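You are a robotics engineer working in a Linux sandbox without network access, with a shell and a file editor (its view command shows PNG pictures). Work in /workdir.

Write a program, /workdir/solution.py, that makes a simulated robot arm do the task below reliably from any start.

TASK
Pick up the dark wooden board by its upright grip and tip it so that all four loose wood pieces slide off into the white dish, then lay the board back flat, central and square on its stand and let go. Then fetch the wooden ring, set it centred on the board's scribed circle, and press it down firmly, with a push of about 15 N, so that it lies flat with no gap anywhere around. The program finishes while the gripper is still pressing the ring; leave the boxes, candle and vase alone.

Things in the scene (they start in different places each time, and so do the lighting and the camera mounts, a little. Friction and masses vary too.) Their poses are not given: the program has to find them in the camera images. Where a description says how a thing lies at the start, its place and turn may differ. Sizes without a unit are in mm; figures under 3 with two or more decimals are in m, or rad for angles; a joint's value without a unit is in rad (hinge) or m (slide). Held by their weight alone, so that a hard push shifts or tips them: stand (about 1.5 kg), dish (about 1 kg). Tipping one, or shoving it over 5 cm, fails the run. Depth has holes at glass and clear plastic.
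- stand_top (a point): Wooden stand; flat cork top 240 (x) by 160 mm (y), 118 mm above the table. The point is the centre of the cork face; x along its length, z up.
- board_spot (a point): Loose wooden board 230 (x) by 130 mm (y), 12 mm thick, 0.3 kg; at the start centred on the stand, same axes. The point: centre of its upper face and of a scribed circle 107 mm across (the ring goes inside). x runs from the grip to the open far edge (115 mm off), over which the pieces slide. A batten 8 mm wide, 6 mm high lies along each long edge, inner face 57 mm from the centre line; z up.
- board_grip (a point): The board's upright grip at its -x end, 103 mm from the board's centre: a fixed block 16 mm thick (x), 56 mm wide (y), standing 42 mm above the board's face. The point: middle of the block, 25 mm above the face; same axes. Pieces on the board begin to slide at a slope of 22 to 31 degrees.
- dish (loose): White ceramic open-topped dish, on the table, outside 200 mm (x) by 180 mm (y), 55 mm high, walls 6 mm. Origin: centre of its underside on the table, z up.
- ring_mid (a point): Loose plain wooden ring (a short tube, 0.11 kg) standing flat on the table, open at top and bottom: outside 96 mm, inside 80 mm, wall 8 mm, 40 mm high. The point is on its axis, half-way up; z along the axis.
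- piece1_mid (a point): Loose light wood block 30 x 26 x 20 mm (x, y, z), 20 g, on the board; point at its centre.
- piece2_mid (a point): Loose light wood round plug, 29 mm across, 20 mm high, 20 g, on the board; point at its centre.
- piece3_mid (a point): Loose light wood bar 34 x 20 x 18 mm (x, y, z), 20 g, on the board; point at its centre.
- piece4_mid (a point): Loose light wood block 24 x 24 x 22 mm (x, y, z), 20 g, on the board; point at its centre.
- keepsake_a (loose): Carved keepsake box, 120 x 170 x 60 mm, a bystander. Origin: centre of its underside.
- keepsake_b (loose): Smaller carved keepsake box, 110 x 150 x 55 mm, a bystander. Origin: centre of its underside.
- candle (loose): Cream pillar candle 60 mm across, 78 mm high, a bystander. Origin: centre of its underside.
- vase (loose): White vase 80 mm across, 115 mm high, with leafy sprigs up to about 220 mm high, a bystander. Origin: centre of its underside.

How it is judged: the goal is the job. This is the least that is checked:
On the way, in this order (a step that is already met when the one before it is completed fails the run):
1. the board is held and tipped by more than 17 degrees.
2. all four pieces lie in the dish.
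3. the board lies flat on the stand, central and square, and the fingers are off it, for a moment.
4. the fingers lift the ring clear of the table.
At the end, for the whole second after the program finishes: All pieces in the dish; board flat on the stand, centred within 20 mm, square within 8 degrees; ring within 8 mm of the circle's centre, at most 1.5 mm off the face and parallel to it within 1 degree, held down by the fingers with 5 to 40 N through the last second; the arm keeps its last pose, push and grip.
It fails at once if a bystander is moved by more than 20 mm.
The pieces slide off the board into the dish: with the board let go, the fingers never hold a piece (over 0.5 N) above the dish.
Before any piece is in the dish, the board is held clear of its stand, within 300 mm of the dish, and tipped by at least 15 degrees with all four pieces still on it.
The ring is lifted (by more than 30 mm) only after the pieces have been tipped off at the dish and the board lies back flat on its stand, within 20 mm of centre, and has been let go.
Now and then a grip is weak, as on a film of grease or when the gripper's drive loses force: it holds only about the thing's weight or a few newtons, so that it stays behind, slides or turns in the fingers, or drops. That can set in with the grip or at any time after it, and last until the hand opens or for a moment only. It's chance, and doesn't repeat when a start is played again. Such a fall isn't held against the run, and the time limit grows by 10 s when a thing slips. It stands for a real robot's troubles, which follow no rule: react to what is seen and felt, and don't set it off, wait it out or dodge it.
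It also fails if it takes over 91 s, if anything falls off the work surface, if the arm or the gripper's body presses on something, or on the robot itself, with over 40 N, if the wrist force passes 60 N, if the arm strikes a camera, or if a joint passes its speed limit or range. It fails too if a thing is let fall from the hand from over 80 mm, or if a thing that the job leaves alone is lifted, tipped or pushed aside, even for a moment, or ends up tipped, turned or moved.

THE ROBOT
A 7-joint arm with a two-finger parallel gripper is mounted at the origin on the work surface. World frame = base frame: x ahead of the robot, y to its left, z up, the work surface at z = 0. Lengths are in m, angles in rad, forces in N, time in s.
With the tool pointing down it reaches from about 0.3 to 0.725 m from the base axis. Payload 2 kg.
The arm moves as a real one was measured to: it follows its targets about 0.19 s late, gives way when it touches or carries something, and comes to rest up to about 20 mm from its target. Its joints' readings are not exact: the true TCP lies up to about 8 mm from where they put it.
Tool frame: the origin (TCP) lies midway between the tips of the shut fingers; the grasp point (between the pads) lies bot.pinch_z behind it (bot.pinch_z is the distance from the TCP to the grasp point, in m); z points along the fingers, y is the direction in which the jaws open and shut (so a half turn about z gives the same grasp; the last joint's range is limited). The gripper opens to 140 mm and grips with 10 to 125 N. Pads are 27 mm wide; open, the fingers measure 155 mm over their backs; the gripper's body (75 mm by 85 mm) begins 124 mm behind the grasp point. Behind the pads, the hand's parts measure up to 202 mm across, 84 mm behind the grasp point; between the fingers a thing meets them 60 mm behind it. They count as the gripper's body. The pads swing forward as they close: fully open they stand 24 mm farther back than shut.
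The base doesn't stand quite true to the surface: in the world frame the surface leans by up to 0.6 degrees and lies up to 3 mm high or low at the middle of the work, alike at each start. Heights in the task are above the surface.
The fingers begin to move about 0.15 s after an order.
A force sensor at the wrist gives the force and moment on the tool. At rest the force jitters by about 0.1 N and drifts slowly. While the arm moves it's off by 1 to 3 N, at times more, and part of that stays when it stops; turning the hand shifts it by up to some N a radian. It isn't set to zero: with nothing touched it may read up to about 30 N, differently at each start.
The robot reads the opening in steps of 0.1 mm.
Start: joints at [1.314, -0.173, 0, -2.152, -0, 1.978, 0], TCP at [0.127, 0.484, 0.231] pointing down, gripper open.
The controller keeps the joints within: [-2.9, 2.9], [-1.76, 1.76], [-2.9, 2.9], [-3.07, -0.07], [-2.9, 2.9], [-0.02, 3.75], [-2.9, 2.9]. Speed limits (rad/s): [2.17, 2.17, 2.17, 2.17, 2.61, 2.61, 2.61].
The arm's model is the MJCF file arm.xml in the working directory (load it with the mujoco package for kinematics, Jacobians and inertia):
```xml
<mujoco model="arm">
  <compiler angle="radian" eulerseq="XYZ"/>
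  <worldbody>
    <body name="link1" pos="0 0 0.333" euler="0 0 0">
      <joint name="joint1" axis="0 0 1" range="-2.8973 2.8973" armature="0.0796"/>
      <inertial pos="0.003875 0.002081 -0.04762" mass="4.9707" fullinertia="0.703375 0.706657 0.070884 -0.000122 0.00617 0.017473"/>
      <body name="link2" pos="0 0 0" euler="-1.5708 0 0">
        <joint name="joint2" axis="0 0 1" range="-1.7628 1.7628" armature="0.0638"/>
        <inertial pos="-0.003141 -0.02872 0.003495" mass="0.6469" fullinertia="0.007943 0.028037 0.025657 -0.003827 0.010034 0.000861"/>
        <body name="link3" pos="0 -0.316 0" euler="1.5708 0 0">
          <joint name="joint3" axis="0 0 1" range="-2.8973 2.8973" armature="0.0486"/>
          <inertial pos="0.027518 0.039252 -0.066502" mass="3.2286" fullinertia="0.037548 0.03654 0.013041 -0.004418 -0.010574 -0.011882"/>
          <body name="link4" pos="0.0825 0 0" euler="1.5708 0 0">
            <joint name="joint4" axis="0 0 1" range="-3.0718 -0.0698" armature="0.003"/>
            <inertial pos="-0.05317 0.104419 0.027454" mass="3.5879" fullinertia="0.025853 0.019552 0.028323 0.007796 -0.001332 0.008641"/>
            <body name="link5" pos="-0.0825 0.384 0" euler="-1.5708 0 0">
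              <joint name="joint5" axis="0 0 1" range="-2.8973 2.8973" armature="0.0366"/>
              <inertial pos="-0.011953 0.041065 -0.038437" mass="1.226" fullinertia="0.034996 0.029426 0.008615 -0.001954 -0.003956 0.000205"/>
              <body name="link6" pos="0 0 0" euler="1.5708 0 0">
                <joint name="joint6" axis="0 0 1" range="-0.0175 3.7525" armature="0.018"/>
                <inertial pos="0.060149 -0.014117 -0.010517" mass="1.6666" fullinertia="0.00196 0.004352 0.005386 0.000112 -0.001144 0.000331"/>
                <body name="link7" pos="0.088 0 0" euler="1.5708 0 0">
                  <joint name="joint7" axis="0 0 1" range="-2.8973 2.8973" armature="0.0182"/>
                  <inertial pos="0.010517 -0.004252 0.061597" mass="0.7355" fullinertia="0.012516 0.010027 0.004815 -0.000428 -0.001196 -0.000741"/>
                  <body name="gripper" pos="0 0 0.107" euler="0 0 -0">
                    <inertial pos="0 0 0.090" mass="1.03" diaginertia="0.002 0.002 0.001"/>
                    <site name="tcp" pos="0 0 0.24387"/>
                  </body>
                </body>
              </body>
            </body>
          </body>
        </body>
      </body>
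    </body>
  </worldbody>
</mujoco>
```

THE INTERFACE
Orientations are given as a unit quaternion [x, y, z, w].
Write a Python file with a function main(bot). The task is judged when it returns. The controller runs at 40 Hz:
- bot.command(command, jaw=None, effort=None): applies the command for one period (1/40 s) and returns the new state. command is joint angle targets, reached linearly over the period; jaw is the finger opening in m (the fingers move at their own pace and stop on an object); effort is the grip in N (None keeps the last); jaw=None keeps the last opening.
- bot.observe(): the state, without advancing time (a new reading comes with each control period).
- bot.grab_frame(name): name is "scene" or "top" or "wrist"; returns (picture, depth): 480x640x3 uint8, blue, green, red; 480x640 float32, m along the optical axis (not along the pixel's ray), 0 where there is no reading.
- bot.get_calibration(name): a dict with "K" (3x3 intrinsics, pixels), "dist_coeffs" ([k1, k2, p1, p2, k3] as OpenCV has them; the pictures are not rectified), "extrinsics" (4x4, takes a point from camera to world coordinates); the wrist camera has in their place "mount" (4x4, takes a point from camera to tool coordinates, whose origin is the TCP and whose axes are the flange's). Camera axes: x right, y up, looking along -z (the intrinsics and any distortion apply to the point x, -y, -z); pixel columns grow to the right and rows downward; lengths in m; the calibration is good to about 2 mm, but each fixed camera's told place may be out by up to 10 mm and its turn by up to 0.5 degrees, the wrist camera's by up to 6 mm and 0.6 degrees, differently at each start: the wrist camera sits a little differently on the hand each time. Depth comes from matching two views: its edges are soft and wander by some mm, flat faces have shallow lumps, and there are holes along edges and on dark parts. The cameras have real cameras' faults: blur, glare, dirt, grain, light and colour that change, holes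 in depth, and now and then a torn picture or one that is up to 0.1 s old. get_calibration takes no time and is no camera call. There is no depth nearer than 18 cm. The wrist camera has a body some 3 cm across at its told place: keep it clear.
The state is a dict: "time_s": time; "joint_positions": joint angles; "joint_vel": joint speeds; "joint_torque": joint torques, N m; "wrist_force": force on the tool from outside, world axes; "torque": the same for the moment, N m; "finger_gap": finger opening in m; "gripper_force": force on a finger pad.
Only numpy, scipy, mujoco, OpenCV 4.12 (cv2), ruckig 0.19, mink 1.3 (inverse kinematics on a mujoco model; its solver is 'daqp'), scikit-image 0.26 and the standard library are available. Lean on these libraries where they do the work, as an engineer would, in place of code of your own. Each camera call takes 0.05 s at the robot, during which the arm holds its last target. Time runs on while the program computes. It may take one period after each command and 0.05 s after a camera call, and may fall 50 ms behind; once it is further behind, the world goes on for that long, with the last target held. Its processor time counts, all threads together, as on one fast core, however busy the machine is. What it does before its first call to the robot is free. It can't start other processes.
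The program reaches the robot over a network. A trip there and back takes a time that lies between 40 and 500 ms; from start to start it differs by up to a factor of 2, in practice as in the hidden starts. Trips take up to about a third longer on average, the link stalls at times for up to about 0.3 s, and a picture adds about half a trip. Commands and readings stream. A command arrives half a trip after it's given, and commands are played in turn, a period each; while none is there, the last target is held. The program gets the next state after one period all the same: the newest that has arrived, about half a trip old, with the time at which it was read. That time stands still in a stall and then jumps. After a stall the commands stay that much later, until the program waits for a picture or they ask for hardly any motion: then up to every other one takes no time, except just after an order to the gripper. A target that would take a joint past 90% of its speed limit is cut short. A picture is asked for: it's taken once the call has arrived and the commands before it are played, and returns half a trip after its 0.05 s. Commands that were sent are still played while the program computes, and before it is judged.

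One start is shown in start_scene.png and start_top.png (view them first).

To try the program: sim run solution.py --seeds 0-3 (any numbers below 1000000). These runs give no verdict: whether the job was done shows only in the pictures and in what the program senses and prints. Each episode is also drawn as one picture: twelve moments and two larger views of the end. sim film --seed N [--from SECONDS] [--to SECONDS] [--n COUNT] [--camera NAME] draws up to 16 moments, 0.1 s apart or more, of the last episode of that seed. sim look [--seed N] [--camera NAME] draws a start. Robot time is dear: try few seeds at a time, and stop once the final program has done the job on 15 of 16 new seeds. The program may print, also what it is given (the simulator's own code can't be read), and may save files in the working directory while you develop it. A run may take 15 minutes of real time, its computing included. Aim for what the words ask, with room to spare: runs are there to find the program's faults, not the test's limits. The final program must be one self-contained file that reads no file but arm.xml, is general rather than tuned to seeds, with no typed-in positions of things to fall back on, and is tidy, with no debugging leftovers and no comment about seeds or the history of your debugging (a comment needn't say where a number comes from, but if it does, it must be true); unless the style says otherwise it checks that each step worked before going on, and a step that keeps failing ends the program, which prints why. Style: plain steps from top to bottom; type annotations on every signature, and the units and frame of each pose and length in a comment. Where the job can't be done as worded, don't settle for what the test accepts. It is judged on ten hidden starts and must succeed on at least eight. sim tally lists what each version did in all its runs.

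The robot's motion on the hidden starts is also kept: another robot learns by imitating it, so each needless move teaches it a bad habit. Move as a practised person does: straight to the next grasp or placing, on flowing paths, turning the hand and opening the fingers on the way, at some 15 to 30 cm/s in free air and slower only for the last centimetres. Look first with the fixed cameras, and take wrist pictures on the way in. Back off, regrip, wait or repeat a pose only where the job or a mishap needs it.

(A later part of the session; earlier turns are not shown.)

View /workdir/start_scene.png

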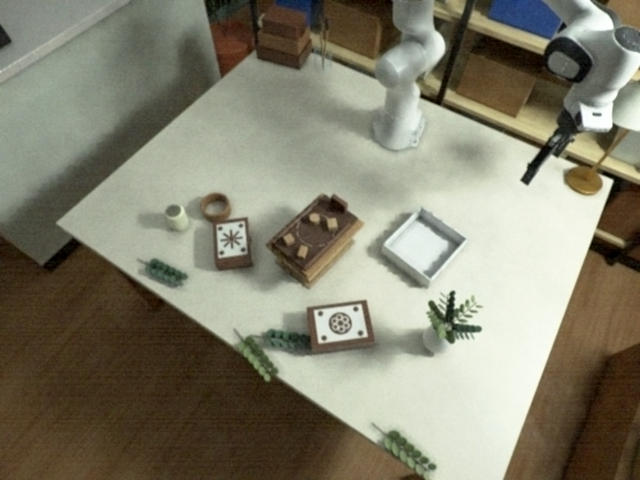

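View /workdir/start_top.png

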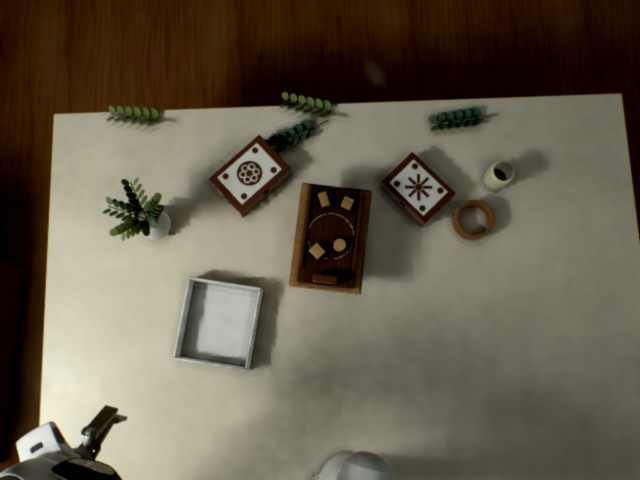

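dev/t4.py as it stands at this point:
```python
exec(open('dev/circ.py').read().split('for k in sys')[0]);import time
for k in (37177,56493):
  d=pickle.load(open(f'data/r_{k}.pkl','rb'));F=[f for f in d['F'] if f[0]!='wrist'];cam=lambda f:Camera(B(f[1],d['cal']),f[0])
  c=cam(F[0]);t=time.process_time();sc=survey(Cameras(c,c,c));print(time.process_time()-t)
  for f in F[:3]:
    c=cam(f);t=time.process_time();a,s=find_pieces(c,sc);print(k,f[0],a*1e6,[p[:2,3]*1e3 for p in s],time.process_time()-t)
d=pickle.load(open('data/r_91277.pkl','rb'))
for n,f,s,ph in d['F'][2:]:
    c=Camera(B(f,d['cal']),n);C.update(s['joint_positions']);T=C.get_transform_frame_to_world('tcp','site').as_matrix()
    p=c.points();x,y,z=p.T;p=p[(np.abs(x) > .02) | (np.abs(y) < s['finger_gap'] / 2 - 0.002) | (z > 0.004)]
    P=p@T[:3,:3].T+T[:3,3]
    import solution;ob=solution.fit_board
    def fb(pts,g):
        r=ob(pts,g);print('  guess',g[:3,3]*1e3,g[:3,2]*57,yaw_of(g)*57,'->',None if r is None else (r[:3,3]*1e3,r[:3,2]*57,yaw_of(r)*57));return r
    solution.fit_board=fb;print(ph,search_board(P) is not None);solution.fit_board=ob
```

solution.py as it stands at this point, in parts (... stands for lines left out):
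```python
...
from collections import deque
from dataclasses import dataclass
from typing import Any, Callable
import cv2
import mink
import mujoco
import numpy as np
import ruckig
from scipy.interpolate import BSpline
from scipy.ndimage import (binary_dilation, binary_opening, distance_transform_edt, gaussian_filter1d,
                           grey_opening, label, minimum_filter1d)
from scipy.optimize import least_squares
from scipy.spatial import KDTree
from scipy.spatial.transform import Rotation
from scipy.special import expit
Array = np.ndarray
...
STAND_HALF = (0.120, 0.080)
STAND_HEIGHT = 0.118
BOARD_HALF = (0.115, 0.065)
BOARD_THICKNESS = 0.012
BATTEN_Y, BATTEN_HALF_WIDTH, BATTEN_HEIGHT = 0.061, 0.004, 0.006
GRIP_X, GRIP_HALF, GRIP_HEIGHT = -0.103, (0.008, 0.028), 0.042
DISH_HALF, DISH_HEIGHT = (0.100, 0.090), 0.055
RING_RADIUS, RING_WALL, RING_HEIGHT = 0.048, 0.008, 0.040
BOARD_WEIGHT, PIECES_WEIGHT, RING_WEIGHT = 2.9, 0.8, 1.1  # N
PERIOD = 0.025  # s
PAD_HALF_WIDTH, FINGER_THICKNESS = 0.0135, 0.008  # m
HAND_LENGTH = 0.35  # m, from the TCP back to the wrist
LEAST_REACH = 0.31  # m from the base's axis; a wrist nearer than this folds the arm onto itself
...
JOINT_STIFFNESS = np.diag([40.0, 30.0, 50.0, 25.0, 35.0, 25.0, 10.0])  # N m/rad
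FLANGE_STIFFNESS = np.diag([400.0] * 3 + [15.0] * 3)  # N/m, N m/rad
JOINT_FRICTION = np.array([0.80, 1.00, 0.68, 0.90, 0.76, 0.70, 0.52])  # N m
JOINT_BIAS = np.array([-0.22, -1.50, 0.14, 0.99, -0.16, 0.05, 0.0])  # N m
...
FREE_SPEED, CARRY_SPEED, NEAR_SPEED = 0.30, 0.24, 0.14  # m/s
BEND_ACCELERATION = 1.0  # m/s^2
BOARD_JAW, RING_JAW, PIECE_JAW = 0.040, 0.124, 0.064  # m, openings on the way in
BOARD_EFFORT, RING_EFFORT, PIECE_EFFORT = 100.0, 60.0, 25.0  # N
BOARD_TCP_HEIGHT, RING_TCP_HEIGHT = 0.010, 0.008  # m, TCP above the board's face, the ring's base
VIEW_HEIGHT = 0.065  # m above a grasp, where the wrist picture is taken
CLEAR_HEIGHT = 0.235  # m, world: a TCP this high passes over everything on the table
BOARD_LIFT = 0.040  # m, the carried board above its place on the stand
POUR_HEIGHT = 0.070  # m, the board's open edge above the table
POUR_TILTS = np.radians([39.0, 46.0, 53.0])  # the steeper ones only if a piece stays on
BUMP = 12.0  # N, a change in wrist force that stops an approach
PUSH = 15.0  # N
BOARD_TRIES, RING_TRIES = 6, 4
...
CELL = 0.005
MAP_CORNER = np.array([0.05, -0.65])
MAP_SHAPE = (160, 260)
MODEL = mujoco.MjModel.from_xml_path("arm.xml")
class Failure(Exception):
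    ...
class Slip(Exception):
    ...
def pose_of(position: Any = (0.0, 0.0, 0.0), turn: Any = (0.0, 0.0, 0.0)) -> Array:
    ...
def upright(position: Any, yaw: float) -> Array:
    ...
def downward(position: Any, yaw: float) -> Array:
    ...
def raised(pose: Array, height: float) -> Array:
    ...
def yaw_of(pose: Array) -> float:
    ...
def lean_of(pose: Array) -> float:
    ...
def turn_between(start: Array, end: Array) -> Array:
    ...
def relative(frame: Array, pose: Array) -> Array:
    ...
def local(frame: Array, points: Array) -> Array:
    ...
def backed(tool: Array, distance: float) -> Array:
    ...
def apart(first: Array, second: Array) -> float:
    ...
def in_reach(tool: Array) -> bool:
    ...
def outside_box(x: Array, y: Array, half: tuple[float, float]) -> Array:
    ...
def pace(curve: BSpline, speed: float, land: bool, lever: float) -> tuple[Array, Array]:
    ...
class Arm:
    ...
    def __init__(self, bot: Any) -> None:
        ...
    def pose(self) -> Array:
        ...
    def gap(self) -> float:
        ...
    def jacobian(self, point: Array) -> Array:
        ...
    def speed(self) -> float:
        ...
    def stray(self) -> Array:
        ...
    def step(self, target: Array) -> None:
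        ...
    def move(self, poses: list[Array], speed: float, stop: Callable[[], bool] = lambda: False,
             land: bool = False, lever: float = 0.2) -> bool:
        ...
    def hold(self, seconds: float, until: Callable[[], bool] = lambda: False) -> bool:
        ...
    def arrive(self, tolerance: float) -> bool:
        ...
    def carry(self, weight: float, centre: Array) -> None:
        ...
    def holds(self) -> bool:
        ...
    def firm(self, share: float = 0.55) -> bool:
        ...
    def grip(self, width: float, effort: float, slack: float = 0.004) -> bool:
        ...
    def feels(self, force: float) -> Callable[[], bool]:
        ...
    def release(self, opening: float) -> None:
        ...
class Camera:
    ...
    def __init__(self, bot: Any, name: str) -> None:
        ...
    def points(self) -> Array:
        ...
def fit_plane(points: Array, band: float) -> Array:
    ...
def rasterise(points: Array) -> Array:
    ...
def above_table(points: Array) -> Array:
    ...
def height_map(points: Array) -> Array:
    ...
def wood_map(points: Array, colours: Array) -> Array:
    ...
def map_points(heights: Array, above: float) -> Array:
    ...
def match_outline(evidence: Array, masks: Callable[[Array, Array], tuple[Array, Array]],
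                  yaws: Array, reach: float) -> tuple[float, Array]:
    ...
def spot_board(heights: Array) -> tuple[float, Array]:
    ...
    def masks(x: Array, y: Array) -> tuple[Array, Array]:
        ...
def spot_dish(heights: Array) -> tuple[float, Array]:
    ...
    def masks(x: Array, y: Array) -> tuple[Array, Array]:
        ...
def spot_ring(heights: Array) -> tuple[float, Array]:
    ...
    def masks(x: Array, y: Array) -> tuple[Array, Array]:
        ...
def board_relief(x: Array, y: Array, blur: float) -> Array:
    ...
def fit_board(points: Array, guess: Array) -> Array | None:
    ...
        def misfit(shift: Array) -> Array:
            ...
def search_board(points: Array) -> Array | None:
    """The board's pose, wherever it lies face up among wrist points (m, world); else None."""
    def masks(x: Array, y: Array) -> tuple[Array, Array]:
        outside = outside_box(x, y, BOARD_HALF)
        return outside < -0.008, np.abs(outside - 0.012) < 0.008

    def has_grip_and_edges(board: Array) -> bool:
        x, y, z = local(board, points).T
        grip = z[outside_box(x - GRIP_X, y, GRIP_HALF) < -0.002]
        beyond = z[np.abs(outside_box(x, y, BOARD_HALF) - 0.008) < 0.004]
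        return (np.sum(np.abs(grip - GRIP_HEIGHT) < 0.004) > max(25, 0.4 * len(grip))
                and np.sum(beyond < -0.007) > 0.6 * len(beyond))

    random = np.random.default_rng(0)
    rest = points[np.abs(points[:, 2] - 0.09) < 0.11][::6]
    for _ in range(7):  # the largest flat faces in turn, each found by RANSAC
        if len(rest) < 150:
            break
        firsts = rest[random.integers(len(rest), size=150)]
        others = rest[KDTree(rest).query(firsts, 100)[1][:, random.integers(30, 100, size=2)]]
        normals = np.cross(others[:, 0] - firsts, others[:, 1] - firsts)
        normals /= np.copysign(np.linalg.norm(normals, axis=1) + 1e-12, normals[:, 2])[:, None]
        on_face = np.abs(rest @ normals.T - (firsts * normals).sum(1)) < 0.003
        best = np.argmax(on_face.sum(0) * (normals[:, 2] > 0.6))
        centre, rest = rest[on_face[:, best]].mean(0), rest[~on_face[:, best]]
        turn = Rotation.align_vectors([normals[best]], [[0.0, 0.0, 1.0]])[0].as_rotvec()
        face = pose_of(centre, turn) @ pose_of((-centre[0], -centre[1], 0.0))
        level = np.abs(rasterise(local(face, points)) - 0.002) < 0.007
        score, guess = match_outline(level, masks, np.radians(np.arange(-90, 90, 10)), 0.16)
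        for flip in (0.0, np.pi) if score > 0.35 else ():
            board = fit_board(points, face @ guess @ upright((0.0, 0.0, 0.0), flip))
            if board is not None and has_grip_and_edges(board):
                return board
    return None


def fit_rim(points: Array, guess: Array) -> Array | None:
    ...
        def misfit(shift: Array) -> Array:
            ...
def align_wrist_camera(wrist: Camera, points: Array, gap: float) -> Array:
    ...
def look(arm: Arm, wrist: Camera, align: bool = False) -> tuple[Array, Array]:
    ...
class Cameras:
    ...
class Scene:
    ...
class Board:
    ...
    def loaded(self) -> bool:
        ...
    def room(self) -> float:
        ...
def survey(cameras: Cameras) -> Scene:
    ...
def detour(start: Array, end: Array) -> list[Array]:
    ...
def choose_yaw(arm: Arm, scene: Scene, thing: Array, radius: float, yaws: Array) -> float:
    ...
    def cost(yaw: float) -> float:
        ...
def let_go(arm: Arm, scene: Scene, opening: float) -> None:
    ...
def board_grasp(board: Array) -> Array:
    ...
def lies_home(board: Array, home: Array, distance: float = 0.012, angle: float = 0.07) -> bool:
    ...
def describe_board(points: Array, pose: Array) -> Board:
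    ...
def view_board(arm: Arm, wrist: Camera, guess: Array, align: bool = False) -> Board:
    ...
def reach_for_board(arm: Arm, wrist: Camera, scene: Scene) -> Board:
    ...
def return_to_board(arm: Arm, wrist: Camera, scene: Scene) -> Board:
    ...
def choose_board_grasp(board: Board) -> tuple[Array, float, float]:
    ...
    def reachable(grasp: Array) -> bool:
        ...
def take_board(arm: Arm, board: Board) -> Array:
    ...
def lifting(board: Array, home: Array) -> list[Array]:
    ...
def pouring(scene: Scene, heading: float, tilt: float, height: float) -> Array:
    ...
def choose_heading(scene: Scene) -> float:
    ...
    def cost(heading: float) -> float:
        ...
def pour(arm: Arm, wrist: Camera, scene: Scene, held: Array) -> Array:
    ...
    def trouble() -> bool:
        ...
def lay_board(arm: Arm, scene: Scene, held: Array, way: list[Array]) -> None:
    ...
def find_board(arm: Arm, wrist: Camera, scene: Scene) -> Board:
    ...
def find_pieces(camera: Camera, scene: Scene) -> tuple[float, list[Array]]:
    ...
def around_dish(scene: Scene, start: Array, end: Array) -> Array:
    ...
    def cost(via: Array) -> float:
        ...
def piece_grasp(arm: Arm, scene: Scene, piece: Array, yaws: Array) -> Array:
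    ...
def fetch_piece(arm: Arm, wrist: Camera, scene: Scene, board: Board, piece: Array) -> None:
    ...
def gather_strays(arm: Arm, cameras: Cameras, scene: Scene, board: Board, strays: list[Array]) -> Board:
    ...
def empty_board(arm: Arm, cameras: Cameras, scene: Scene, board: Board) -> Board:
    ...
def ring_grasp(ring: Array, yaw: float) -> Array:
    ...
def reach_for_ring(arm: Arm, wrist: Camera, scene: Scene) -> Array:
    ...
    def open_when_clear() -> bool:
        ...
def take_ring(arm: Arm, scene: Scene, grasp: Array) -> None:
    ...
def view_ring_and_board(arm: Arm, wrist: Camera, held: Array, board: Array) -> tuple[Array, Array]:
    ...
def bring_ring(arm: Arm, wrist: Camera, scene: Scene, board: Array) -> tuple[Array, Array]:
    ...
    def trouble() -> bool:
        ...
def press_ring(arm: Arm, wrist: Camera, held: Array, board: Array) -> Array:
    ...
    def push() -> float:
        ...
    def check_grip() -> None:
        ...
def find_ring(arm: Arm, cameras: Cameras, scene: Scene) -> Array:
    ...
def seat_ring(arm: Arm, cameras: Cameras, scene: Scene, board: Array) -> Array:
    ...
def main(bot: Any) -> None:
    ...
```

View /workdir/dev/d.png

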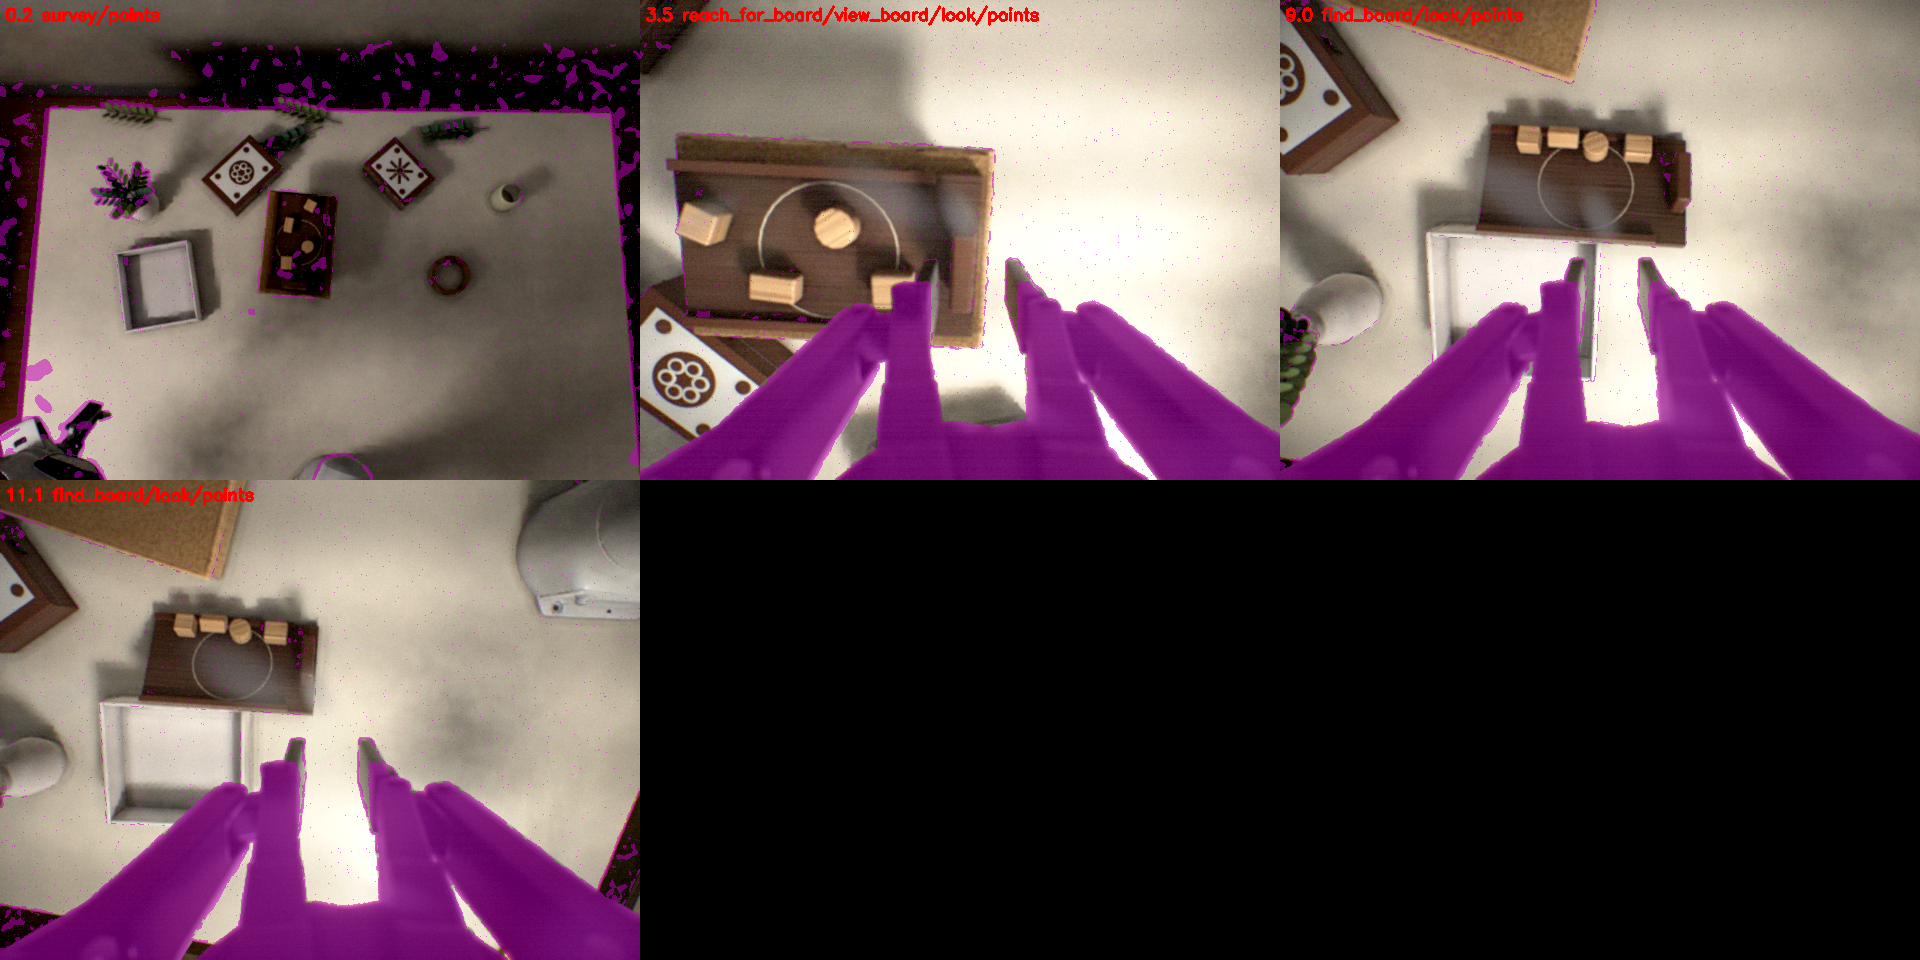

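```bash
cd /workdir; python - <<'E'
s=open('solution.py').read()
s=s.replace("rest = points[np.abs(points[:, 2] - 0.09) < 0.11][::6]","rest = points[np.abs(above_table(points)[:, 2] - 0.107) < 0.10][::3]")
open('solution.py','w').write(s)
E
cat >> dev/t4.py <<'E'
    b=fit_board(P,pose_of((.427,.257,.048),(.43,.09,0))@upright((0,0,0),.17));x,y,z=local(b,P).T
    print('grip',np.percentile(z[outside_box(x - GRIP_X, y, GRIP_HALF) < -0.002]*1e3,[10,30,50,70,90]),np.sum(outside_box(x - GRIP_X, y, GRIP_HALF) < -0.002),'beyond',np.percentile(z[np.abs(outside_box(x, y, BOARD_HALF) - 0.008) < 0.004]*1e3,[10,30,50,70,90]))
E
OMP_NUM_THREADS=1 python dev/t4.py | tail -n +9
```

```text
  guess [432.5 267.3  52.4] [  3.1 -24.4  51.4] 9.688471657003355 -> (array([426.7, 256.5,  47.5]), array([  3.9, -24.5,  51.3]), 10.238906145077527)
  guess [432.5 267.3  52.4] [  3.1 -24.4  51.4] -169.38230959761486 -> (array([439.8, 259.0,  47.7]), array([  3.9, -24.5,  51.3]), -169.39972488803)
  guess [707.4 247.5  70.8] [-4.5  1.9 56.8] -79.68293387111298 -> (array([708.4, 266.5,  71.4]), array([-1.7,  0.2, 57.0]), -85.39246204713237)
  guess [707.4 247.5  70.8] [-4.5  1.9 56.8] 99.38784738350523 -> (array([780.5, 195.7,  73.9]), array([-1.7,  0.2, 57.0]), 135.68927179836504)
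  guess [452.7 252.8  49.7] [-2.9 -5.0 56.7] 29.718727789235793 -> None
  guess [452.7 252.8  49.7] [-2.9 -5.0 56.7] -149.35205346538243 -> None
  guess [412.1 128.7   9.4] [-10.0  -2.7  56.0] -69.71593874612611 -> (array([389.2, 137.5,   8.6]), array([-0.6,  0.2, 57.0]), -89.25068381102054)
  guess [412.1 128.7   9.4] [-10.0  -2.7  56.0] 109.35484250849208 -> (array([371.5, 124.2,   8.4]), array([-0.6,  0.2, 57.0]), 109.71023368528792)
find_board/look/points False
grip [40.7 41.4 41.9 42.3 43.0] 121 beyond [-76.1 -66.0  -7.0 115.7 123.6]
  guess [562.5 107.5 128.9] [-1.7  1.1 57.0] -9.935570778679212 -> (array([546.7, 107.4, 128.9]), array([-0.6,  0.2, 57.0]), -12.367545725739573)
  guess [562.5 107.5 128.9] [-1.7  1.1 57.0] 169.135210475939 -> (array([572.8,  97.5, 129.2]), array([-0.6,  0.2, 57.0]), 171.39339775560123)
  guess [427.4 268.5  53.5] [  3.4 -28.2  49.4] 9.526341456818033 -> (array([427.6, 256.4,  48.2]), array([  3.8, -24.6,  51.3]), 10.150000350652796)
  guess [427.4 268.5  53.5] [  3.4 -28.2  49.4] -169.54443979780018 -> (array([438.7, 258.5,  48.4]), array([  3.8, -24.6,  51.3]), -169.0007232700072)
  guess [427.9 264.0  55.4] [  3.4 -27.4  49.9] 9.5753870629655 -> (array([427.7, 256.4,  48.2]), array([  3.8, -24.5,  51.3]), 10.106795564335577)
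  guess [427.9 264.0  55.4] [  3.4 -27.4  49.9] -169.4953941916527 -> (array([443.8, 259.3,  48.4]), array([  3.8, -24.5,  51.3]), -168.94910975002367)
  guess [562.5 107.6 131.7] [-1.2  3.6 56.9] -9.895991097338076 -> (array([546.7, 107.4, 128.9]), array([-0.6,  0.2, 57.0]), -12.367572051715099)
  guess [562.5 107.6 131.7] [-1.2  3.6 56.9] 169.17479015728014 -> (array([572.8,  97.5, 129.2]), array([-0.6,  0.2, 57.0]), 171.39260435824212)
  guess [442.5 227.6  43.8] [ 0.4  3.3 56.9] -9.942416411469466 -> None
  guess [442.5 227.6  43.8] [ 0.4  3.3 56.9] 169.12836484314874 -> None
  guess [437.6 256.7  49.6] [  0.8 -12.5  55.6] 9.794750295302443 -> (array([427.8, 256.4,  48.2]), array([  3.8, -24.3,  51.4]), 9.976234414478174)
  guess [437.6 256.7  49.6] [  0.8 -12.5  55.6] -169.27603095931576 -> (array([441.4, 258.9,  48.5]), array([  3.8, -24.3,  51.4]), -168.88184854211158)
find_board/look/points False
grip [40.6 41.3 41.9 42.5 43.0] 84 beyond [-77.7 -69.0 -15.1  -2.8 123.2]
```

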